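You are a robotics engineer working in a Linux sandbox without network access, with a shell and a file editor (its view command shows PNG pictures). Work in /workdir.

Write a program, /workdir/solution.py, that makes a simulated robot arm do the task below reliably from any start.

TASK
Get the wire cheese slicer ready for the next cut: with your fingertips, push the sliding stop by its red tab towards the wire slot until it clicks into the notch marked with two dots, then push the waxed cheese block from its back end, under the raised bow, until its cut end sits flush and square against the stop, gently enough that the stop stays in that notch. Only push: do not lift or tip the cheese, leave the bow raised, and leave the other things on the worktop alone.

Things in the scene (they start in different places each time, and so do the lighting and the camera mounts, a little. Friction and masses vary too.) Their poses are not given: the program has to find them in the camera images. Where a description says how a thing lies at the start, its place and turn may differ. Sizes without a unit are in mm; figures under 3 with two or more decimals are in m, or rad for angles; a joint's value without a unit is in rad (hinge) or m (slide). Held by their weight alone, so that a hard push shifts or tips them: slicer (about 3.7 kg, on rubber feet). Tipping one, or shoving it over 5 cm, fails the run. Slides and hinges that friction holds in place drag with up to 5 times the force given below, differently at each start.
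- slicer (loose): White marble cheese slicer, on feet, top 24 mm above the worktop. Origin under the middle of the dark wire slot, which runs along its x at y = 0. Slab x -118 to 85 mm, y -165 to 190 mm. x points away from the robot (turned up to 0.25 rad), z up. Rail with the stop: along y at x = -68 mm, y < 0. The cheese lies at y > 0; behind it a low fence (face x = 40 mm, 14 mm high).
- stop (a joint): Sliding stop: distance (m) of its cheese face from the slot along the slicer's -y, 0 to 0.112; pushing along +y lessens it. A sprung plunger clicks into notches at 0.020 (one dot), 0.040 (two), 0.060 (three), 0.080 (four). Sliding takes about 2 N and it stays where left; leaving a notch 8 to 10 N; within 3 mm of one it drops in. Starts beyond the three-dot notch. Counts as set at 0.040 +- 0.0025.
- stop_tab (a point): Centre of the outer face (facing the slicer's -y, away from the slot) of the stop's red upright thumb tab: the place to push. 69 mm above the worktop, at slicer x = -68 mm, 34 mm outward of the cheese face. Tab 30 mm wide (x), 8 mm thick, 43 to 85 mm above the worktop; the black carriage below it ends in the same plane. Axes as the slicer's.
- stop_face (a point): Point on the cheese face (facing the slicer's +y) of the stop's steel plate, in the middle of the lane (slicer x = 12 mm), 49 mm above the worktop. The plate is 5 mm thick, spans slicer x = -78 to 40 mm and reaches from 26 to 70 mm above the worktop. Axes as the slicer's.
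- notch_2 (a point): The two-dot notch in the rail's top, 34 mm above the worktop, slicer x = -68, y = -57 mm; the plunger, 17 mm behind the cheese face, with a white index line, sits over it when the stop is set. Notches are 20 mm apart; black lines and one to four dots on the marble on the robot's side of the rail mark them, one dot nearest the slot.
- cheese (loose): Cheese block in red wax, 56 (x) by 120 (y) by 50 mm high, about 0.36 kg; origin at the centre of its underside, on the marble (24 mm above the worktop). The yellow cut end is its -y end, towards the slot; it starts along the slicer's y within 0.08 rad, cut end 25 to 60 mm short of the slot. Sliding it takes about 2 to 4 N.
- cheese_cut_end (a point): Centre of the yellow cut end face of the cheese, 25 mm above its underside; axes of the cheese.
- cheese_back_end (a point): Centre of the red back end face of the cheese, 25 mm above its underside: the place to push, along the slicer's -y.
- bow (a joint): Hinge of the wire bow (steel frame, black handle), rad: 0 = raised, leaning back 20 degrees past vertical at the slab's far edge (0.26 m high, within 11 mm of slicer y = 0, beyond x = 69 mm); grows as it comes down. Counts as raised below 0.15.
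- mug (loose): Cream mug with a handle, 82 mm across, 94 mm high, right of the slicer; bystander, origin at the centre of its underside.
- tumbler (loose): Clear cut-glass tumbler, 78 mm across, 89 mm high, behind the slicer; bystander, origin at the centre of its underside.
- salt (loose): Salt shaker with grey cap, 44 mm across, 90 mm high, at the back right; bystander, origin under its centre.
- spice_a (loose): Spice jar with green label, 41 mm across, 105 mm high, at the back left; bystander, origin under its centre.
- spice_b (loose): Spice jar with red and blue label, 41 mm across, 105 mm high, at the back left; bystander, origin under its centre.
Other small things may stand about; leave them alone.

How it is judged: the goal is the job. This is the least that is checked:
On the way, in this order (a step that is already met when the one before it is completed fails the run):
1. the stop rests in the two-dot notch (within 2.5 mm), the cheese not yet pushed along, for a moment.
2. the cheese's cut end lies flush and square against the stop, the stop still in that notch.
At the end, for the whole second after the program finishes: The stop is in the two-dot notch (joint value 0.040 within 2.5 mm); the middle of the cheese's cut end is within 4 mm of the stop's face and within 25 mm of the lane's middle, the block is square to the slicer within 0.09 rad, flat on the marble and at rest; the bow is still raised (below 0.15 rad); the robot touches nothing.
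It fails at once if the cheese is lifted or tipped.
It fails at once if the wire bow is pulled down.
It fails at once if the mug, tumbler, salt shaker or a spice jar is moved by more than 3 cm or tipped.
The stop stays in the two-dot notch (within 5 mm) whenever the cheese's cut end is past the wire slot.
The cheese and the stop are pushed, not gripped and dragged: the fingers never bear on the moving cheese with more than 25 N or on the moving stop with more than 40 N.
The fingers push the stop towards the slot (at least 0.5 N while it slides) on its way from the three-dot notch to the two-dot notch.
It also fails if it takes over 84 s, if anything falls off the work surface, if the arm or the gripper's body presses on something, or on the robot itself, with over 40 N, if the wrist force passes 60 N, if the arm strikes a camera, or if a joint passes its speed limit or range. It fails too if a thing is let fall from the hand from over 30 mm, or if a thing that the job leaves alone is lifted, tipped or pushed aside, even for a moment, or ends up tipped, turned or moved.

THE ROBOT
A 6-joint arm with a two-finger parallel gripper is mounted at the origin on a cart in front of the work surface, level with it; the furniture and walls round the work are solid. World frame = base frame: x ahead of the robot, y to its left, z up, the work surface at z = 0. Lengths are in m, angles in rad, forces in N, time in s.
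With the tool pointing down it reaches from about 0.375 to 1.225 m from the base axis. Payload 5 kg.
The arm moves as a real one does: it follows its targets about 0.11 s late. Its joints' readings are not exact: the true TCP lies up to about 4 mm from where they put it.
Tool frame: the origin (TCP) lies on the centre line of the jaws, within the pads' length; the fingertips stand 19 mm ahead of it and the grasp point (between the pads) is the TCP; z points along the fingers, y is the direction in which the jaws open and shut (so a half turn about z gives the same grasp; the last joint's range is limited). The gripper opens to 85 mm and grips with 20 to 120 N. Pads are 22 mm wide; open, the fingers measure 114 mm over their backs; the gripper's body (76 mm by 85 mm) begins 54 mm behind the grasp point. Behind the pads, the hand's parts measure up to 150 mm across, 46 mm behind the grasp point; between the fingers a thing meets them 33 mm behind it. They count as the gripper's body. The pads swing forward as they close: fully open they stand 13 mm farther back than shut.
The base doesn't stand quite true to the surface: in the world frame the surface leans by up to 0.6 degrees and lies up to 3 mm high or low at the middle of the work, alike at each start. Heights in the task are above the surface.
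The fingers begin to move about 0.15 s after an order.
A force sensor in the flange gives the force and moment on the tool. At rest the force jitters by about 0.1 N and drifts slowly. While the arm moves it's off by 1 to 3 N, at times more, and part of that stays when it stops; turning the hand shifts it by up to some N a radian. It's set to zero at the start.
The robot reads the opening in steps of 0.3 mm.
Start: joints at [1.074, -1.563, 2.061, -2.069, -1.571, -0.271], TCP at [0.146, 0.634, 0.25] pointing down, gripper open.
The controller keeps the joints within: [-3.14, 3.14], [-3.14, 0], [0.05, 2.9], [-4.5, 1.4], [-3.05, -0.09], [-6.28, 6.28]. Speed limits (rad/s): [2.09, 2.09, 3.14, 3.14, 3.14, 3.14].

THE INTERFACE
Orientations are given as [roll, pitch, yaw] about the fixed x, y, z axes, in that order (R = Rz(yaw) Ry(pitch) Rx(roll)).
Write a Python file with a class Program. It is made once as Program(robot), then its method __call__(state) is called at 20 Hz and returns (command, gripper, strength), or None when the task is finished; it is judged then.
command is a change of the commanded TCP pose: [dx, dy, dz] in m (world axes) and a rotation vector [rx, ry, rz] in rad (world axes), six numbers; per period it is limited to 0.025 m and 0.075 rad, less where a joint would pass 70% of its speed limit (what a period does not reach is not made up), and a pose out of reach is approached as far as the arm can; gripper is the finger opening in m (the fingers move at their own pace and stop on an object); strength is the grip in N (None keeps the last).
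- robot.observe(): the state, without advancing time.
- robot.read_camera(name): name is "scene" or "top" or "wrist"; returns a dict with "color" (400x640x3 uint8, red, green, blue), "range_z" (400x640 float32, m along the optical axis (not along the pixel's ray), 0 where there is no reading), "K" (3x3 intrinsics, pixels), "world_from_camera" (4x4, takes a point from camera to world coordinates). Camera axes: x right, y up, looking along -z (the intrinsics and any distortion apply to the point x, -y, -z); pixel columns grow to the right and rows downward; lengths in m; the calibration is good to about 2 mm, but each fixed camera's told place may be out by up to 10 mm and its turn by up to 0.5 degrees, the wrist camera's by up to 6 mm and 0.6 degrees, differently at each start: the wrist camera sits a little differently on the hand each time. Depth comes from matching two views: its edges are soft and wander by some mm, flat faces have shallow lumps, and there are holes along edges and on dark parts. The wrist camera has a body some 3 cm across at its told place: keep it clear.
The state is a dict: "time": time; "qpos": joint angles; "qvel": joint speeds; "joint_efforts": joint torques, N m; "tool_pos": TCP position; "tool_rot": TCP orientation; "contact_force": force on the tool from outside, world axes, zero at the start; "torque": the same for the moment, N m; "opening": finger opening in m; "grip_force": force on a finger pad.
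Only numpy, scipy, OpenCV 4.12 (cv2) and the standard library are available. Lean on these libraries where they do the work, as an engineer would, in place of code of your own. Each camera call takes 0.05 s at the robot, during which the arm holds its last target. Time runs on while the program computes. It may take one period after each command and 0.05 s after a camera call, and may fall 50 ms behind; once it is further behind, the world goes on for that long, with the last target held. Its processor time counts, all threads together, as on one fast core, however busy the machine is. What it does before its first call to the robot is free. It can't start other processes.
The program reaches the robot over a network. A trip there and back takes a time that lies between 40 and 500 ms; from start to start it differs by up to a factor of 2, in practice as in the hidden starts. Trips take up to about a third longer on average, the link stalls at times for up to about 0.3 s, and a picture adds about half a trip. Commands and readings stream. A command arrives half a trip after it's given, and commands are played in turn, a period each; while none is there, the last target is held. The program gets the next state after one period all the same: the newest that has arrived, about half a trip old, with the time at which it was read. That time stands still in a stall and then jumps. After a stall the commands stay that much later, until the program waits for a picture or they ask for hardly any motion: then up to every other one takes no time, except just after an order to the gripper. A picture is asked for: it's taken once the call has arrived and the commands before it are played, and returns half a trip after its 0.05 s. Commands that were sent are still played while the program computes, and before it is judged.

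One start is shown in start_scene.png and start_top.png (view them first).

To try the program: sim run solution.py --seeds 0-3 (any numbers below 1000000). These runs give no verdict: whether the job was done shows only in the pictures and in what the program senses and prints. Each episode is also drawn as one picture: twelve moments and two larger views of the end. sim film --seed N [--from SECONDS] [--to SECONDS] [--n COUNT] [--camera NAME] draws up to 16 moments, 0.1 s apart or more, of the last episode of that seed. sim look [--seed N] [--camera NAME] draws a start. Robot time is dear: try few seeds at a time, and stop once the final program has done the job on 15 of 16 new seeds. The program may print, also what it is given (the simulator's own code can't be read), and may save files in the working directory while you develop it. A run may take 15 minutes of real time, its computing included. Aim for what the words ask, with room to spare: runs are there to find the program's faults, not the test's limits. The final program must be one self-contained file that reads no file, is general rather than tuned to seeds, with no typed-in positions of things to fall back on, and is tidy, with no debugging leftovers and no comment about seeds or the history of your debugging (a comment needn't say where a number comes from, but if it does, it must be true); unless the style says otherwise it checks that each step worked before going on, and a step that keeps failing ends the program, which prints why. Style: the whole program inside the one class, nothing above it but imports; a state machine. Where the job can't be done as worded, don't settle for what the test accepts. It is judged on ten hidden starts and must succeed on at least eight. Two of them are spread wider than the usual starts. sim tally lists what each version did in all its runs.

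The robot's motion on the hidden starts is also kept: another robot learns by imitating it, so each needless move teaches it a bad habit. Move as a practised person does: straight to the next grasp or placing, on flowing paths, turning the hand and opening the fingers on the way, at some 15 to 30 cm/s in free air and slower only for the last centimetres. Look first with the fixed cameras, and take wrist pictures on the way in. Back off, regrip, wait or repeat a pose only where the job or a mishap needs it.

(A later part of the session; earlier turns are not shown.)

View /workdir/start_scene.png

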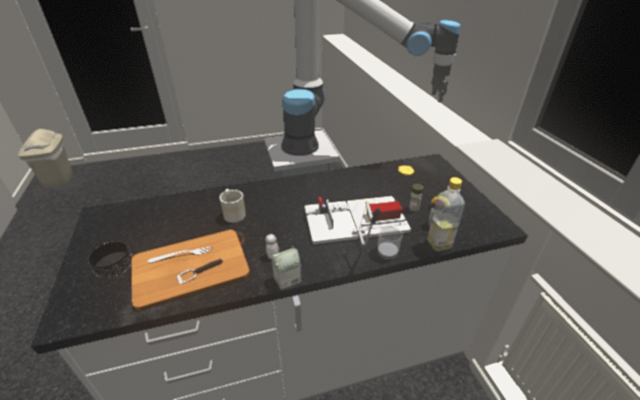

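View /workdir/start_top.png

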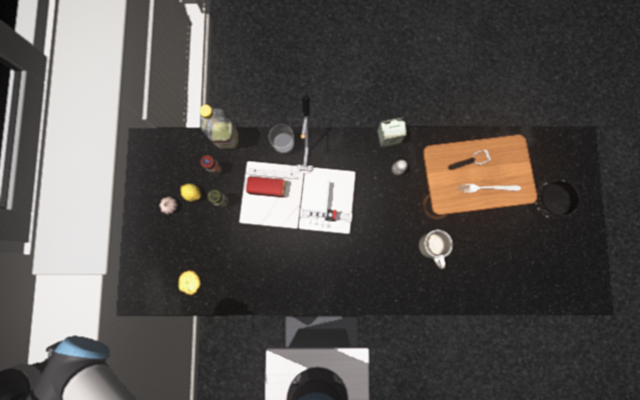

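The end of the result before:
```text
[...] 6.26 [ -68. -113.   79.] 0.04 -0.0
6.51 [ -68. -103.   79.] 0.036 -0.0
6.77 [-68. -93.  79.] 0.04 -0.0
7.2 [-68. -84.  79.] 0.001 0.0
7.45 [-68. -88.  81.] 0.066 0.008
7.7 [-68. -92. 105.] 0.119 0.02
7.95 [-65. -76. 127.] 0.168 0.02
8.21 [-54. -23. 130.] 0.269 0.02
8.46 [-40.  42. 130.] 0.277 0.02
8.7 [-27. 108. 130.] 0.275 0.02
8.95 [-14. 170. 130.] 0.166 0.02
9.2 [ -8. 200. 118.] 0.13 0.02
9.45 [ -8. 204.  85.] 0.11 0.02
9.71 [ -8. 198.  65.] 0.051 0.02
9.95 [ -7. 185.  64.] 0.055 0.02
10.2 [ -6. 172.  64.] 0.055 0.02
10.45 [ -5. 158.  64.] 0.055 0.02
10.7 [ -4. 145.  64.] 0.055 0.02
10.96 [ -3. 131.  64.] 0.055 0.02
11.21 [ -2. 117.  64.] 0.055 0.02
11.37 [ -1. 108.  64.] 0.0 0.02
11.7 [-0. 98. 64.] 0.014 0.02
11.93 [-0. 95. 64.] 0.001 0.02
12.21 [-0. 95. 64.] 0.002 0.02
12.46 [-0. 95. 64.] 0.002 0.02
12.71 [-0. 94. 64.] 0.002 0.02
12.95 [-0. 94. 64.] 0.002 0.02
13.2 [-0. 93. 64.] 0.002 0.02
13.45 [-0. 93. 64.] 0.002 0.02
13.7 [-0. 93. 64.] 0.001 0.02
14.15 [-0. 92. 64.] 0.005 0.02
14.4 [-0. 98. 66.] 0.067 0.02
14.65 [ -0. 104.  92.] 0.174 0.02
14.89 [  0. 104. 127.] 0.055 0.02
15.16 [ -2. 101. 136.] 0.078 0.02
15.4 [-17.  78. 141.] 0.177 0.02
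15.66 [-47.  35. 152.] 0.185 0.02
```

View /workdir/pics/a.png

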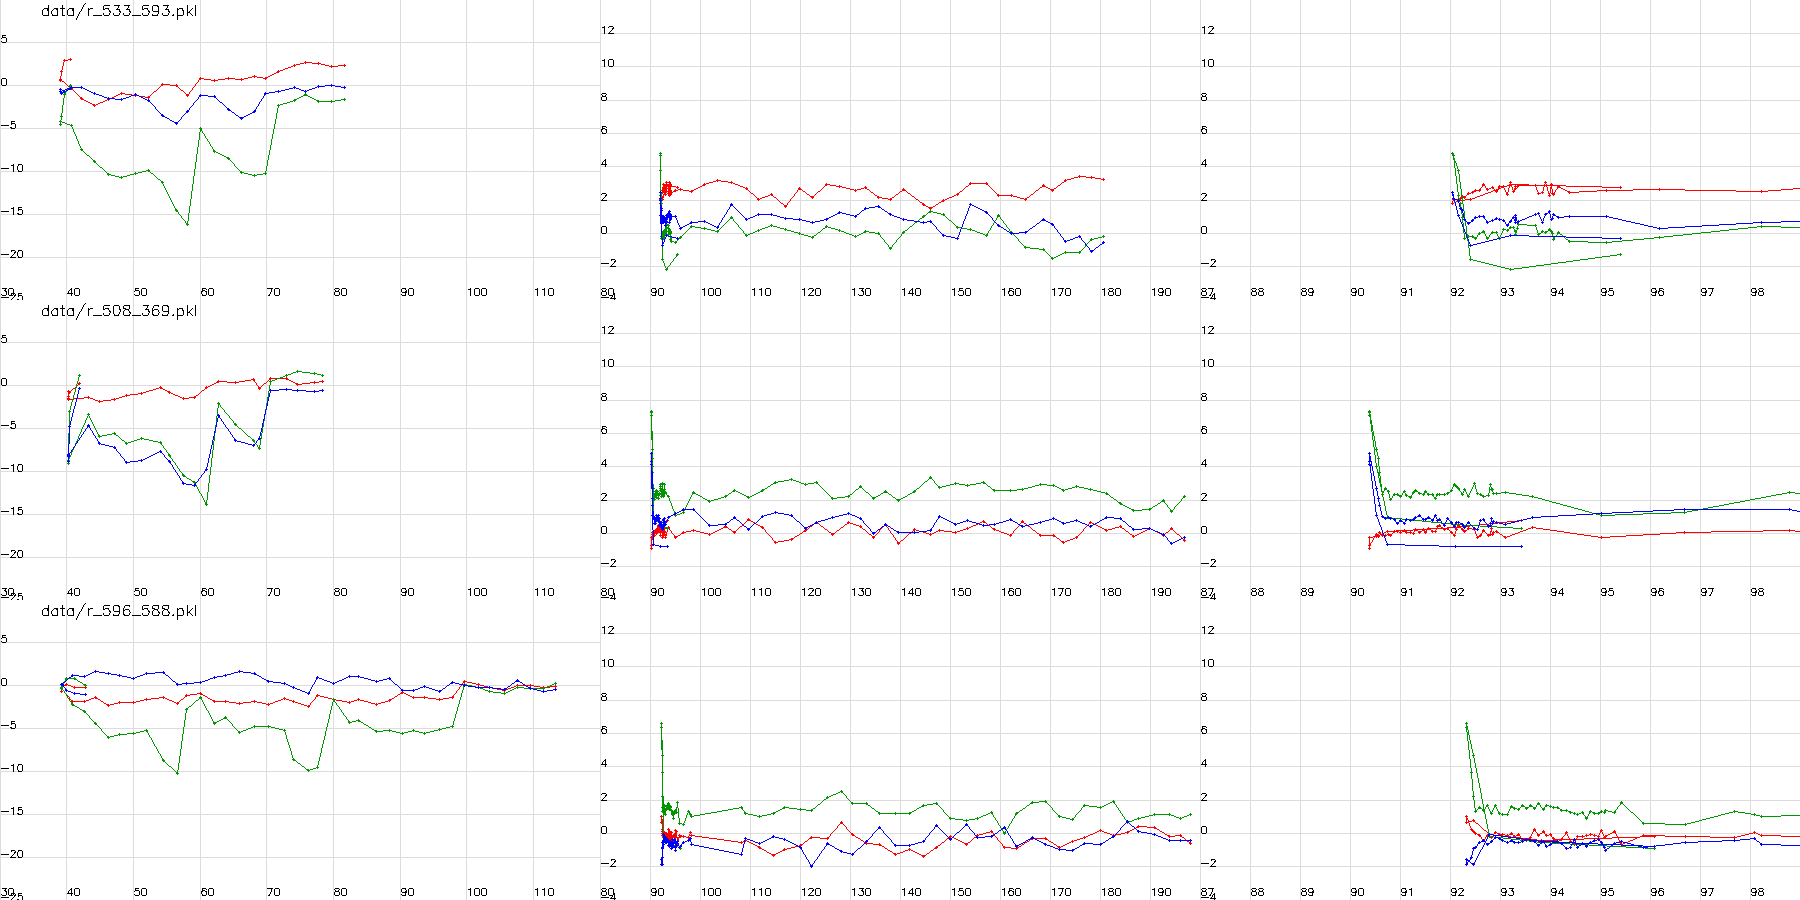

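```bash
cd /workdir; sim run solution.py --seeds 100-107
```

```text
seed 100: ran (15.68 s, 0.11 s of it while the program computed)
  peaks (forces smoothed over 0.04 s; joint_speed as a share of its limit): {'wrist_N': 12.01, 'joint_speed': 0.3}
  printed:
    Stop set, 40.1 mm from the slot.
    Cheese against the stop: felt 2.5 N more, cut end 39.7 mm past the slot, -0.025 rad from square.
seed 101: ran (17.5 s, 0.07 s of it while the program computed)
  peaks (forces smoothed over 0.04 s; joint_speed as a share of its limit): {'wrist_N': 9.81, 'joint_speed': 0.3}
  printed:
    Stop set, 39.6 mm from the slot.
    Cheese against the stop: felt 2.4 N more, cut end 40.1 mm past the slot, +0.009 rad from square.
seed 102: ran (17.46 s, 0.07 s of it while the program computed)
  peaks (forces smoothed over 0.04 s; joint_speed as a share of its limit): {'wrist_N': 9.27, 'joint_speed': 0.3}
  printed:
    Stop set, 39.6 mm from the slot.
    Cheese against the stop: felt 2.4 N more, cut end 39.9 mm past the slot, +0.015 rad from square.
seed 103: ran (15.9 s, 0.12 s of it while the program computed)
  peaks (forces smoothed over 0.04 s; joint_speed as a share of its limit): {'wrist_N': 9.82, 'joint_speed': 0.3}
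  printed:
    Stop set, 39.5 mm from the slot.
    Cheese against the stop: felt 2.4 N more, cut end 39.4 mm past the slot, -0.011 rad from square.
seed 104: ran (16.64 s)
  peaks (forces smoothed over 0.04 s; joint_speed as a share of its limit): {'wrist_N': 11.15, 'joint_speed': 0.31}
  printed:
    Stop set, 39.5 mm from the slot.
    Cheese against the stop: felt 2.3 N more, cut end 40.1 mm past the slot, +0.003 rad from square.
seed 105: ran (16.01 s)
  peaks (forces smoothed over 0.04 s; joint_speed as a share of its limit): {'wrist_N': 13.48, 'joint_speed': 0.28}
  printed:
    Stop set, 39.9 mm from the slot.
    Cheese against the stop: felt 2.7 N more, cut end 40.5 mm past the slot, -0.008 rad from square.
seed 106: ran (15.17 s, 0.06 s of it while the program computed)
  peaks (forces smoothed over 0.04 s; joint_speed as a share of its limit): {'wrist_N': 8.69, 'joint_speed': 0.28}
  printed:
    Stop set, 39.5 mm from the slot.
    Cheese against the stop: felt 2.6 N more, cut end 39.4 mm past the slot, -0.002 rad from square.
seed 107: ran (14.6 s)
  peaks (forces smoothed over 0.04 s; joint_speed as a share of its limit): {'wrist_N': 10.97, 'joint_speed': 0.33}
  printed:
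    Stop set, 39.3 mm from the slot.
    Cheese against the stop: felt 2.2 N more, cut end 40.2 mm past the slot, +0.013 rad from square.
seed 100 drawn, picture: /workdir/pics/film_24_100.png
seed 101 drawn, picture: /workdir/pics/film_24_101.png
seed 102 drawn, picture: /workdir/pics/film_24_102.png
seed 103 drawn, picture: /workdir/pics/film_24_103.png
seed 104 drawn, picture: /workdir/pics/film_24_104.png
seed 105 drawn, picture: /workdir/pics/film_24_105.png
seed 106 drawn, picture: /workdir/pics/film_24_106.png
seed 107 drawn, picture: /workdir/pics/film_24_107.png
8 run
```

```bash
cd /workdir; sim run solution.py --seeds 108-115 | grep -v drawn; python3 - <<'E'
import cv2,glob,numpy as np
fs=sorted(glob.glob('pics/film_*_1[01][0-9].png'),key=lambda f:f[-7:])
for j in (0,1):
    t=[]
    for f in fs[8*j:8*j+8]:
        im=cv2.imread(f);a=np.hstack([cv2.resize(im[:225,:300],(400,300)),cv2.resize(im[450:675,900:],(400,300)),im[760:1060,700:1060]]);t.append(a[:,:])
    cv2.imwrite('pics/m%d.png'%j,np.vstack([np.hstack(t[i:i+2]) for i in range(0,8,2)]))
E
sim tally; cat solution.py
```

View /workdir/pics/m0.png

View /workdir/pics/m1.png

```text
seed 108: ran (14.87 s)
  peaks (forces smoothed over 0.04 s; joint_speed as a share of its limit): {'wrist_N': 11.9, 'joint_speed': 0.33}
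  printed:
    Stop set, 39.5 mm from the slot.
    Cheese against the stop: felt 2.1 N more, cut end 39.4 mm past the slot, -0.004 rad from square.
seed 109: ran (15.62 s)
  peaks (forces smoothed over 0.04 s; joint_speed as a share of its limit): {'wrist_N': 12.24, 'joint_speed': 0.31}
  printed:
    Stop set, 39.4 mm from the slot.
    Cheese against the stop: felt 2.7 N more, cut end 39.4 mm past the slot, -0.002 rad from square.
seed 110: ran (15.31 s, 0.05 s of it while the program computed)
  peaks (forces smoothed over 0.04 s; joint_speed as a share of its limit): {'wrist_N': 9.19, 'joint_speed': 0.31}
  printed:
    Stop set, 39.6 mm from the slot.
    Cheese against the stop: felt 2.8 N more, cut end 39.9 mm past the slot, -0.006 rad from square.
seed 111: ran (15.73 s)
  peaks (forces smoothed over 0.04 s; joint_speed as a share of its limit): {'wrist_N': 15.2, 'joint_speed': 0.32}
  printed:
    Stop set, 39.4 mm from the slot.
    Cheese against the stop: felt 2.3 N more, cut end 40.2 mm past the slot, +0.011 rad from square.
seed 112: ran (16.22 s)
  peaks (forces smoothed over 0.04 s; joint_speed as a share of its limit): {'wrist_N': 11.04, 'joint_speed': 0.3}
  printed:
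    Stop set, 39.9 mm from the slot.
    Cheese against the stop: felt 2.4 N more, cut end 40.4 mm past the slot, +0.013 rad from square.
seed 113: ran (15.92 s)
  peaks (forces smoothed over 0.04 s; joint_speed as a share of its limit): {'wrist_N': 10.55, 'joint_speed': 0.28}
  printed:
    Stop set, 39.5 mm from the slot.
    Cheese against the stop: felt 2.6 N more, cut end 39.6 mm past the slot, -0.001 rad from square.
seed 114: ran (10.82 s)
  peaks (forces smoothed over 0.04 s; joint_speed as a share of its limit): {'wrist_N': 15.76, 'joint_speed': 0.37}
  printed:
    Gave up in state 'check_stop': the wrist camera does not show the notches' dots
seed 115: ran (14.63 s, 0.05 s of it while the program computed)
  peaks (forces smoothed over 0.04 s; joint_speed as a share of its limit): {'wrist_N': 15.88, 'joint_speed': 0.31}
  printed:
    Stop set, 39.2 mm from the slot.
    Cheese against the stop: felt 2.3 N more, cut end 39.4 mm past the slot, +0.006 rad from square.
8 run
version 1, dev/cap.py: 4 runs, on seeds 0-3; peak wrist force 0 N, highest fall 0 mm, largest shift of a thing to be left alone 0 mm
version 2, dev/e1.py: 2 runs, on seeds 0-1; peak wrist force 2 N, highest fall 0 mm, largest shift of a thing to be left alone 0 mm
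version 3, dev/t.py: 3 runs, on seeds 0-2; peak wrist force 14 N, highest fall 0 mm, largest shift of a thing to be left alone 0 mm
version 4, dev/t.py: 4 runs, on seeds 3-6; peak wrist force 13 N, highest fall 0 mm, largest shift of a thing to be left alone 0 mm
version 5, dev/t.py: 3 runs, on seeds 7-9; peak wrist force 16 N, highest fall 0 mm, largest shift of a thing to be left alone 0 mm
version 6, solution.py as it stands: 16 runs, on seeds 100-115; peak wrist force 16 N, highest fall 0 mm, largest shift of a thing to be left alone 0 mm
from collections import deque

import cv2
import numpy as np
from scipy.ndimage import gaussian_filter1d
from scipy.spatial.transform import Rotation


class Program:
    """Sets the slicer's stop in the two-dot notch and pushes the cheese against it.

    A state machine: each state is a generator that yields one motion command
    per period and returns the name of the next state. The hand points down
    with its x along the slicer's y, so both pushes use the sides of the pads
    and the wrist camera looks along the lane. Unless named otherwise, points
    are in the slicer's frame, in m.
    """

    # Slicer and cheese
    SLAB_X = (-0.118, 0.085)
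    SLAB_Y = (-0.165, 0.190)
    MARBLE_Z = 0.024
    RAIL_X = -0.068
    CHEESE_X = 0.005  # where the cheese should end: near the lane's middle, clear of the fence
    STOP_SET = 0.040
    TAB_BEHIND_FACE = 0.034
    CHEESE_LENGTH = 0.120
    DOT_RADIUS = 0.0023
    DOTS = np.array([(-100, -37),
                     (-100, -53.5), (-100, -60.5),
                     (-100, -73.5), (-100, -80.5), (-106.5, -77),
                     (-100, -93.5), (-100, -100.5), (-106.5, -93.5), (-106.5, -100.5)]) / 1000

    # Hand
    PAD_HALF_WIDTH = 0.011
    GIVE = 0.0006  # how far arm and fingers yield while pushing the stop
    CHEESE_OPENING = 0.020
    GRIP = 20.0

    # Motion
    PERIOD = 0.05
    LOOK_FROM = (-0.078, -0.035, 0.220)
    TAB_PUSH_Z = 0.079
    CHEESE_PUSH_Z = 0.064
    CROSSING_Z = 0.130
    SWING_RADIUS = 0.50  # keeps the way in clear of the arm's inner reach
    FREE_SPEED = 0.28
    NEAR_SPEED = 0.14
    CHEESE_SPEED = 0.055
    STOP_SPEED = 0.04
    CREEP_SPEED = 0.0016
    CREEP_LEAD = 0.00045  # furthest the creep's command may run ahead of the readings
    ACCELERATION = 0.6

    # Checks
    CONTACT_RISE = 2.0  # N over the sliding force: the cheese has met the stop
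    FORCE_LIMIT = 35.0
    TRIES = 3

    class Failure(Exception):
        """A step cannot be completed."""

    def __init__(self, robot):
        cv2.setNumThreads(1)
        self.robot = robot
        self.state = robot.observe()
        self.target = np.array(self.state["tool_pos"], float)  # commanded TCP, world
        self.target_rot = Rotation.from_euler("xyz", self.state["tool_rot"])
        self.opening = self.state["opening"]
        self.origin = np.zeros(3)  # the slicer's frame in the world
        self.axes = np.eye(3)
        self.camera_shift = np.zeros(3)  # error of the wrist camera's told place, tool axes
        self.forces = deque(maxlen=15)  # the latest force readings, world
        self.stop = None
        self.cheese_back = None
        self.states = {
            "survey": self.survey,
            "inspect": self.inspect,
            "push_stop": self.push_stop,
            "check_stop": self.check_stop,
            "push_cheese": self.push_cheese,
            "seat_cheese": self.seat_cheese,
            "withdraw": self.withdraw,
        }
        self.machine = self.run()

    def __call__(self, state):
        self.state = state
        self.forces.append(np.array(state["contact_force"]))
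        command = next(self.machine, None)
        return None if command is None else (command, self.opening, self.GRIP)

    def run(self):
        name = "survey"
        while name != "done":
            try:
                name = yield from self.states[name]()
            except self.Failure as reason:
                print(f"Gave up in state '{name}': {reason}")
                name = "withdraw" if self.here()[2] < self.CROSSING_Z else "done"

    # ------------------------------------------------------------------ states

    def survey(self):
        """Find the slicer roughly with the top camera."""
        yield from self.observe(lambda: self.find_slab(self.robot.read_camera("top")), settle=0)
        return "inspect"

    def inspect(self):
        """Swing in over the rail, shutting the fingers, and measure slicer, stop and cheese."""
        self.opening = 0.0
        via = (self.target + self.origin + self.axes @ self.LOOK_FROM) / 2
        via[:2] *= max(1.0, self.SWING_RADIUS / np.linalg.norm(via[:2]))
        yield from self.move([self.local(via), self.LOOK_FROM], [self.FREE_SPEED] * 2, blend=0.25)

        def measure():
            shot = self.wrist_shot()
            self.calibrate_on_pads(shot)
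            self.register(shot, search=0.035)
            return self.measure_stop(shot), self.locate_cheese(shot)

        self.stop, self.cheese_back = yield from self.observe(measure)
        return "push_stop"

    def push_stop(self):
        """Drop in behind the tab and push the stop along until it drops into the two-dot notch."""
        x, z = self.RAIL_X, self.TAB_PUSH_Z
        touch = self.tab_touch_y(self.stop)
        yield from self.move(
            [(x, touch - 0.018, self.CROSSING_Z + 0.015), (x, touch - 0.018, z), (x, touch - 0.004, z),
             (x, self.tab_touch_y(self.STOP_SET) + self.GIVE, z)],
            [self.FREE_SPEED, self.NEAR_SPEED, self.STOP_SPEED, self.STOP_SPEED], blend=0.04)
        return "check_stop"

    def check_stop(self):
        """With the pads still at the tab, see that the stop is in its notch; push on if it is short."""
        def measure():
            shot = self.wrist_shot()
            self.register(shot, search=0.012)
            return self.measure_stop(shot)

        for nudges in range(self.TRIES + 1):
            self.stop = yield from self.observe(measure)
            short = self.stop - self.STOP_SET
            if short < -0.0025:
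                raise self.Failure(f"the stop is {-short * 1000:.1f} mm past the two-dot notch")
            if short < 0.001:
                print(f"Stop set, {self.stop * 1000:.1f} mm from the slot.")
                return "push_cheese"
            if nudges < self.TRIES:
                yield from self.move([self.here() + (0, short, 0)], [self.STOP_SPEED / 2])
        raise self.Failure("the stop does not go into the two-dot notch")

    def push_cheese(self):
        """Cross over to the cheese's back end and push it to just short of the stop.

        The pads stand apart, so that they square the block as it slides, and
        the push slants a little to bring it towards the lane's middle.
        """
        self.opening = self.CHEESE_OPENING
        x0, y0, z0 = self.here()
        x, z = self.cheese_back[0], self.CHEESE_PUSH_Z
        touch, end = self.cheese_back[1] + self.PAD_HALF_WIDTH, self.flush_y() + 0.003
        drift = np.clip(self.CHEESE_X - x, 0, 0.08 * (touch - end))
        yield from self.move(
            [(x0, y0 - 0.008, z0 + 0.004), (x0, y0 - 0.008, self.CROSSING_Z),
             (x, touch + 0.016, self.CROSSING_Z), (x, touch + 0.016, z), (x, touch + 0.004, z),
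             (x + drift, end, z)],
            [self.NEAR_SPEED, self.FREE_SPEED, self.FREE_SPEED, self.NEAR_SPEED,
             self.CHEESE_SPEED, self.CHEESE_SPEED], blend=0.03)
        return "seat_cheese"

    def seat_cheese(self):
        """Creep on until the stop is felt, then see that the cheese lies where it should."""
        for _ in range(self.TRIES):
            force = yield from self.creep_to_contact(self.flush_y() - 0.002)
            back, turn = yield from self.observe(lambda: self.measure_cheese_back(self.wrist_shot()), settle=0)
            gap = back - self.CHEESE_LENGTH + self.STOP_SET
            if gap < -0.0025:
                raise self.Failure("the cheese has pushed the stop out of its notch")
            if gap < 0.003 and abs(turn) < 0.08:
                print(f"Cheese against the stop: felt {force:.1f} N more, cut end "
                      f"{(self.STOP_SET - gap) * 1000:.1f} mm past the slot, {turn:+.3f} rad from square.")
                return "withdraw"
        raise self.Failure("the cheese does not come to lie flush and square against the stop")

    def withdraw(self):
        """Back off from what was pushed and rise clear."""
        x, y, z = self.here()
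        y += np.copysign(0.012, y)
        yield from self.move([(x, y, z + 0.004), (x, y, self.CROSSING_Z + 0.005)],
                             [self.NEAR_SPEED, self.FREE_SPEED], blend=0.02, guarded=False)
        return "done"

    def observe(self, measure, settle=3):
        """Give the arm some periods to catch up and take a measurement, again if it fails."""
        for attempt in range(self.TRIES):
            for _ in range(settle):
                yield np.zeros(6)
            try:
                return measure()
            except self.Failure:
                if attempt == self.TRIES - 1:
                    raise

    # ------------------------------------------------------------------ motion

    def local(self, world_point):
        return (world_point - self.origin) @ self.axes

    def here(self):
        """The commanded TCP."""
        return self.local(self.target)

    def tab_touch_y(self, stop):
        """TCP y at which the pads touch the tab with the stop at the given value."""
        return -stop - self.TAB_BEHIND_FACE - self.PAD_HALF_WIDTH

    def flush_y(self):
        """TCP y at which the pushed cheese should meet the stop."""
        return -self.STOP_SET + self.CHEESE_LENGTH + self.PAD_HALF_WIDTH

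    def step_to(self, point, rot):
        """The command that takes the commanded pose to a point and a world orientation."""
        target = self.origin + self.axes @ point
        command = np.r_[target - self.target, (rot * self.target_rot.inv()).as_rotvec()]
        self.target, self.target_rot = target, rot
        return command

    def move(self, waypoints, speeds, blend=0.0, guarded=True):
        """Flow through the waypoints, one speed per leg, lining the hand up on the first leg."""
        points = np.vstack([self.here(), waypoints])
        path = self.plan(points, speeds, blend)
        yaw = np.arctan2(self.axes[1, 1], self.axes[0, 1])
        start = self.target_rot
        turn = (Rotation.from_euler("xyz", (np.pi, 0, yaw)) * start.inv()).as_rotvec()
        first_leg = max(np.linalg.norm(points[1] - points[0]), 1e-6)
        covered = np.cumsum(np.linalg.norm(np.diff(path, axis=0), axis=1))
        for point, share in zip(path[1:], np.minimum(covered / first_leg, 1)):
            if guarded and np.linalg.norm(self.state["contact_force"]) > self.FORCE_LIMIT:
                raise self.Failure("the hand met an unexpected resistance")
            yield self.step_to(point, Rotation.from_rotvec(turn * share ** 2 * (3 - 2 * share)) * start)

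    def creep_to_contact(self, last_y):
        """Creep along -y until the force rises, and return the rise.

        The command waits for the readings, so a slow link cannot build up force.
        """
        sliding = np.median(self.forces, axis=0)
        deadline = self.state["time"] + 8.0
        while self.state["time"] < deadline:
            rise = (self.forces[-1] - sliding) @ self.axes[:, 1]
            if rise > self.CONTACT_RISE:
                return rise
            point, read_y = self.here(), self.local(self.state["tool_pos"])[1]
            if read_y < last_y + self.CREEP_LEAD:
                break
            room = point[1] - max(read_y - self.CREEP_LEAD, last_y)
            point[1] -= np.clip(room, 0, self.CREEP_SPEED * self.PERIOD)
            yield self.step_to(point, self.target_rot)
        raise self.Failure("the cheese was not felt to meet the stop")

    def plan(self, points, speeds, blend):
        """Round the corners of a polyline and sample it once a period within the speed limits."""
        legs = np.diff(points, axis=0)
        lengths = np.linalg.norm(legs, axis=1)
        t = np.linspace(0, 1, 40, endpoint=False)[:, None]
        curve, limit, start = [], [], points[0]
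        for i, speed in enumerate(speeds):
            corner, last = points[i + 1], i == len(speeds) - 1
            cut_in = 0 if last else min(blend / lengths[i], 0.5)
            entry = corner - legs[i] * cut_in
            curve.append(start + t * (entry - start))
            limit.append(np.full(len(t), speed))
            if not last:
                start = corner + legs[i + 1] * min(blend / lengths[i + 1], 0.5)
                curve.append((1 - t) ** 2 * entry + 2 * t * (1 - t) * corner + t ** 2 * start)
                limit.append(np.linspace(speed, speeds[i + 1], len(t)))
        curve, limit = np.vstack(curve + [points[-1]]), np.r_[np.concatenate(limit), speeds[-1]]

        along = np.r_[0, np.cumsum(np.linalg.norm(np.diff(curve, axis=0), axis=1))]
        s, ds = np.linspace(0, along[-1], 600, retstep=True)
        curve = np.column_stack([np.interp(s, along, c) for c in curve.T])
        bend = np.linalg.norm(gaussian_filter1d(np.gradient(curve, ds, axis=0), 2, axis=0, order=1), axis=1) / ds
        v2 = np.minimum(np.interp(s, along, limit) ** 2, self.ACCELERATION / np.maximum(bend, 1e-6))
        v2[[0, -1]] = 0
        ramp = 2 * self.ACCELERATION * s
        v2 = np.minimum(np.minimum.accumulate(v2 - ramp) + ramp,
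                        np.minimum.accumulate((v2 + ramp)[::-1])[::-1] - ramp)
        v = np.sqrt(np.maximum(v2, 0))
        times = np.r_[0, np.cumsum(2 * ds / (v[1:] + v[:-1]))]
        ticks = np.linspace(0, times[-1], int(np.ceil(times[-1] / self.PERIOD)) + 1)
        return np.column_stack([np.interp(ticks, times, c) for c in curve.T])

    # -------------------------------------------------------------- perception

    def wrist_shot(self):
        """A wrist picture with the hand's pose, its camera place corrected."""
        shot = dict(self.robot.read_camera("wrist"))
        state = self.robot.observe()
        shot["tool_pos"] = np.array(state["tool_pos"])
        shot["tool_axes"] = Rotation.from_euler("xyz", state["tool_rot"]).as_matrix()
        shot["world_from_camera"] = np.array(shot["world_from_camera"])
        shot["world_from_camera"][:3, 3] += shot["tool_axes"] @ self.camera_shift
        return shot

    @staticmethod
    def cloud(shot, origin, axes):
        """The picture's pixels as points in the given frame; those with no depth fall on the camera."""
        K, pose, z = shot["K"], shot["world_from_camera"], shot["range_z"]
        v, u = (index.astype(np.float32) for index in np.indices(z.shape, sparse=True))
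        linear = axes.T @ pose[:3, :3] @ np.diag([1, -1, -1]) @ np.linalg.inv(K)
        return cv2.transform(cv2.merge([u * z, v * z, z]), np.c_[linear, (pose[:3, 3] - origin) @ axes])

    @staticmethod
    def inside(cloud, x, y, z):
        """The points of a cloud within a box."""
        low, high = np.transpose([x, y, z])
        return cloud[cv2.inRange(cloud, low, high) > 0].astype(float)

    def rectify(self, shot, image, xs, ys):
        """Resample an image on the marble's plane: columns at xs, rows at ys, both evenly spaced."""
        pose = shot["world_from_camera"]
        corner = self.origin + self.axes @ (xs[0], ys[0], self.MARBLE_Z) - pose[:3, 3]
        plane = np.c_[self.axes[:, 0] * (xs[1] - xs[0]), self.axes[:, 1] * (ys[1] - ys[0]), corner]
        homography = shot["K"] @ np.diag([1, -1, -1]) @ pose[:3, :3].T @ plane
        return cv2.warpPerspective(image, homography, (len(xs), len(ys)),
                                   flags=cv2.INTER_LINEAR | cv2.WARP_INVERSE_MAP)

    @staticmethod
    def fit_linear(inputs, values, tolerance):
        """Fit values = inputs @ slopes + offset, dropping outliers; returns the fit and its inliers."""
        design = np.column_stack([inputs, np.ones(len(values))])
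        error = values - np.median(values)
        for width in (8, 4, 2, 1, 1):
            keep = np.abs(error) < width * tolerance
            fit = np.linalg.lstsq(design[keep], values[keep], rcond=None)[0]
            error = values - design @ fit
        return fit, keep

    def level_frame(self, points, height, tolerance):
        """Tilt and raise the frame so that the plane through the points lies at the given height."""
        if len(points) < 500:
            raise self.Failure("too few depth readings to find the surface")
        points = points[::max(1, len(points) // 4000)]
        (slope_x, slope_y, offset), _ = self.fit_linear(points[:, :2], points[:, 2], tolerance)
        self.origin = self.origin + self.axes[:, 2] * (offset - height)
        self.axes = self.axes @ Rotation.from_rotvec((slope_y, -slope_x, 0)).as_matrix()

    def shift_frame(self, x=0.0, y=0.0, yaw=0.0):
        self.origin = self.origin + self.axes @ (x, y, 0)
        self.axes = self.axes @ Rotation.from_euler("z", yaw).as_matrix()

    def find_slab(self, shot):
        """Set the frame by matching the slab's outline to what is white and at the marble's height."""
        self.origin, self.axes = np.zeros(3), np.eye(3)
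        reach_x, reach_y, cell = (0.25, 1.0), (-0.65, 0.65), 0.004
        points = self.cloud(shot, self.origin, self.axes)
        self.level_frame(self.inside(points, reach_x, reach_y, (-0.03, 0.03)), 0.0, 0.004)
        height = np.ascontiguousarray(self.cloud(shot, self.origin, self.axes)[..., 2])

        xs, ys = np.arange(*reach_x, cell), np.arange(*reach_y, cell)
        height = self.rectify(shot, cv2.medianBlur(height, 3), xs, ys)
        white = self.rectify(shot, shot["color"].min(axis=2), xs, ys)
        level = np.abs(height - self.MARBLE_Z) < 0.013
        if not level.any():
            raise self.Failure("the top camera does not show the slicer")
        marble = (level & (white > 0.4 * np.percentile(white[level], 90))).astype(np.float32)

        size = np.rint(np.ptp([self.SLAB_X, self.SLAB_Y], axis=1) / cell).astype(int) | 1
        matches = []
        for yaw in np.arange(-0.5, 0.501, 0.02):
            turn = cv2.getRotationMatrix2D((len(xs) / 2, len(ys) / 2), np.degrees(yaw), 1)
            turned = cv2.warpAffine(marble, turn, marble.shape[::-1])
            slab, with_rim = (cv2.boxFilter(turned, -1, tuple(box), normalize=False) for box in (size, size + 10))
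            _, score, _, peak = cv2.minMaxLoc(slab - (with_rim - slab))
            x, y = cv2.invertAffineTransform(turn) @ (*peak, 1) * cell + (xs[0], ys[0])
            matches.append((score / size.prod(), x, y, yaw))
        score, x, y, yaw = max(matches)
        if score < 0.45:
            raise self.Failure("the top camera does not show the slicer")
        self.shift_frame(x, y, yaw)
        self.shift_frame(-np.mean(self.SLAB_X), -np.mean(self.SLAB_Y))
        self.axes = Rotation.from_euler("z", yaw).as_matrix()

    def calibrate_on_pads(self, shot):
        """Correct the wrist camera's place by where it sees the sides of the shut pads."""
        points = self.cloud(shot, shot["tool_pos"], shot["tool_axes"])
        pads = self.inside(points, (-0.005, 0.025), (-0.02, 0.02), (-0.010, 0.005))
        if len(pads) < 100:
            raise self.Failure("the wrist camera does not show the pads")
        side = pads[np.abs(pads[:, 0] - np.percentile(pads[:, 0], 80)) < 0.0015]
        shift = np.array([self.PAD_HALF_WIDTH - np.median(side[:, 0]),
                          -np.percentile(side[:, 1], (5, 95)).mean(), 0])
        self.camera_shift = self.camera_shift + shift
        shot["world_from_camera"][:3, 3] += shot["tool_axes"] @ shift

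    def register(self, shot, search):
        """Refine the frame: its plane by depth, its place by the dots, its turn by the near edge."""
        points = self.cloud(shot, self.origin, self.axes)
        self.level_frame(self.inside(points, (-0.10, 0.06), (-0.14, 0.16), (0.010, 0.040)), self.MARBLE_Z, 0.001)
        grey = cv2.cvtColor(shot["color"], cv2.COLOR_RGB2GRAY).astype(np.float32)
        self.shift_frame(*self.find_dots(shot, grey, search))
        self.shift_frame(yaw=self.find_edge_turn(shot, grey))
        self.shift_frame(*self.find_dots(shot, grey, 0.008))

    def find_dots(self, shot, grey, search):
        """Offset (x, y) of the notches' dot pattern from where the frame expects it."""
        cell = 0.0005
        low, high = self.DOTS.min(axis=0) - 0.005, self.DOTS.max(axis=0) + 0.005
        xs, ys = (np.arange(a - search, b + search, cell) for a, b in zip(low, high))
        view = self.rectify(shot, grey, xs, ys)
        ground = cv2.morphologyEx(view, cv2.MORPH_CLOSE, cv2.getStructuringElement(cv2.MORPH_ELLIPSE, (15, 15)))
        darkness = (ground - view) / (ground + 40)

        gx, gy = np.meshgrid(*(np.arange(a, b, cell) for a, b in zip(low, high)))
        nearest = np.min([np.hypot(gx - x, gy - y) for x, y in self.DOTS], axis=0)
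        template = np.clip((self.DOT_RADIUS - nearest) / (2 * cell) + 0.5, 0, 1).astype(np.float32)
        scores = cv2.matchTemplate(darkness, template, cv2.TM_CCOEFF_NORMED)
        _, score, _, peak = cv2.minMaxLoc(cv2.resize(scores, None, fx=5, fy=5, interpolation=cv2.INTER_CUBIC))
        if score < 0.6:
            raise self.Failure("the wrist camera does not show the notches' dots")
        return (np.array(peak) - 2) / 5 * cell - search

    def find_edge_turn(self, shot, grey):
        """Turn of the slab's near edge from the frame's y axis."""
        xs, ys = self.SLAB_X[0] + np.arange(-0.014, 0.012, 0.00025), np.arange(-0.11, 0.15, 0.001)
        view = self.rectify(shot, grey, xs, ys)
        rise = gaussian_filter1d(np.log(view + 40), 3, axis=1, order=1)
        clear = (view.min(axis=1) > 0) & (rise.max(axis=1) > 0.03)
        if clear.sum() >= 50:
            (slope, _), keep = self.fit_linear(ys[clear], xs[rise[clear].argmax(axis=1)], 0.0007)
            if keep.sum() >= 50:
                return -np.arctan(slope)
        raise self.Failure("the wrist camera does not show the slab's edge")

    def measure_stop(self, shot):
        """The stop's distance from the slot, by the depth of its plate's face."""
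        points = self.cloud(shot, self.origin, self.axes)
        face = self.inside(points, (-0.048, 0.034), (-0.125, -0.005), (0.034, 0.058))[:, 1]
        if len(face) < 60 or np.median(np.abs(face - np.median(face))) > 0.002:
            raise self.Failure("the wrist camera does not show the stop's plate")
        return -np.median(face)

    def locate_cheese(self, shot):
        """(x, y) of the middle of the cheese's back end, from its cut end and its centre line."""
        points = self.cloud(shot, self.origin, self.axes)
        top = self.inside(points, (-0.055, 0.055), (0.0, 0.20), (0.066, 0.082))
        if len(top) < 800:
            raise self.Failure("the wrist camera does not show the cheese")
        near, far = np.percentile(top[:, 1], (1, 99))
        ys = np.arange(near + 0.010, far - 0.008, 0.002)
        if len(ys) < 6:
            raise self.Failure("the wrist camera shows too little of the cheese")
        middles = np.array([np.percentile(top[np.abs(top[:, 1] - y) < 0.002, 0], (2, 98)).mean() for y in ys])
        line, _ = self.fit_linear(ys, middles, 0.001)
        cut_end = np.percentile(top[np.abs(top[:, 0] - np.polyval(line, top[:, 1])) < 0.012, 1], 0.5)
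        back = cut_end + self.CHEESE_LENGTH
        return np.array([np.polyval(line, back), back])

    def measure_cheese_back(self, shot):
        """y of the cheese's back end and its turn from square, seen between the fingers."""
        x, y, _ = self.here()
        y -= self.PAD_HALF_WIDTH
        points = self.cloud(shot, self.origin, self.axes)
        face = self.inside(points, (x - 0.02, x + 0.02), (y - 0.015, y + 0.005), (0.032, 0.064))
        if len(face) < 60:
            raise self.Failure("the wrist camera does not show the cheese's back end")
        (slope, back), _ = self.fit_linear(face[:, 0] - x, face[:, 1], 0.001)
        return back, np.arctan(slope)
```

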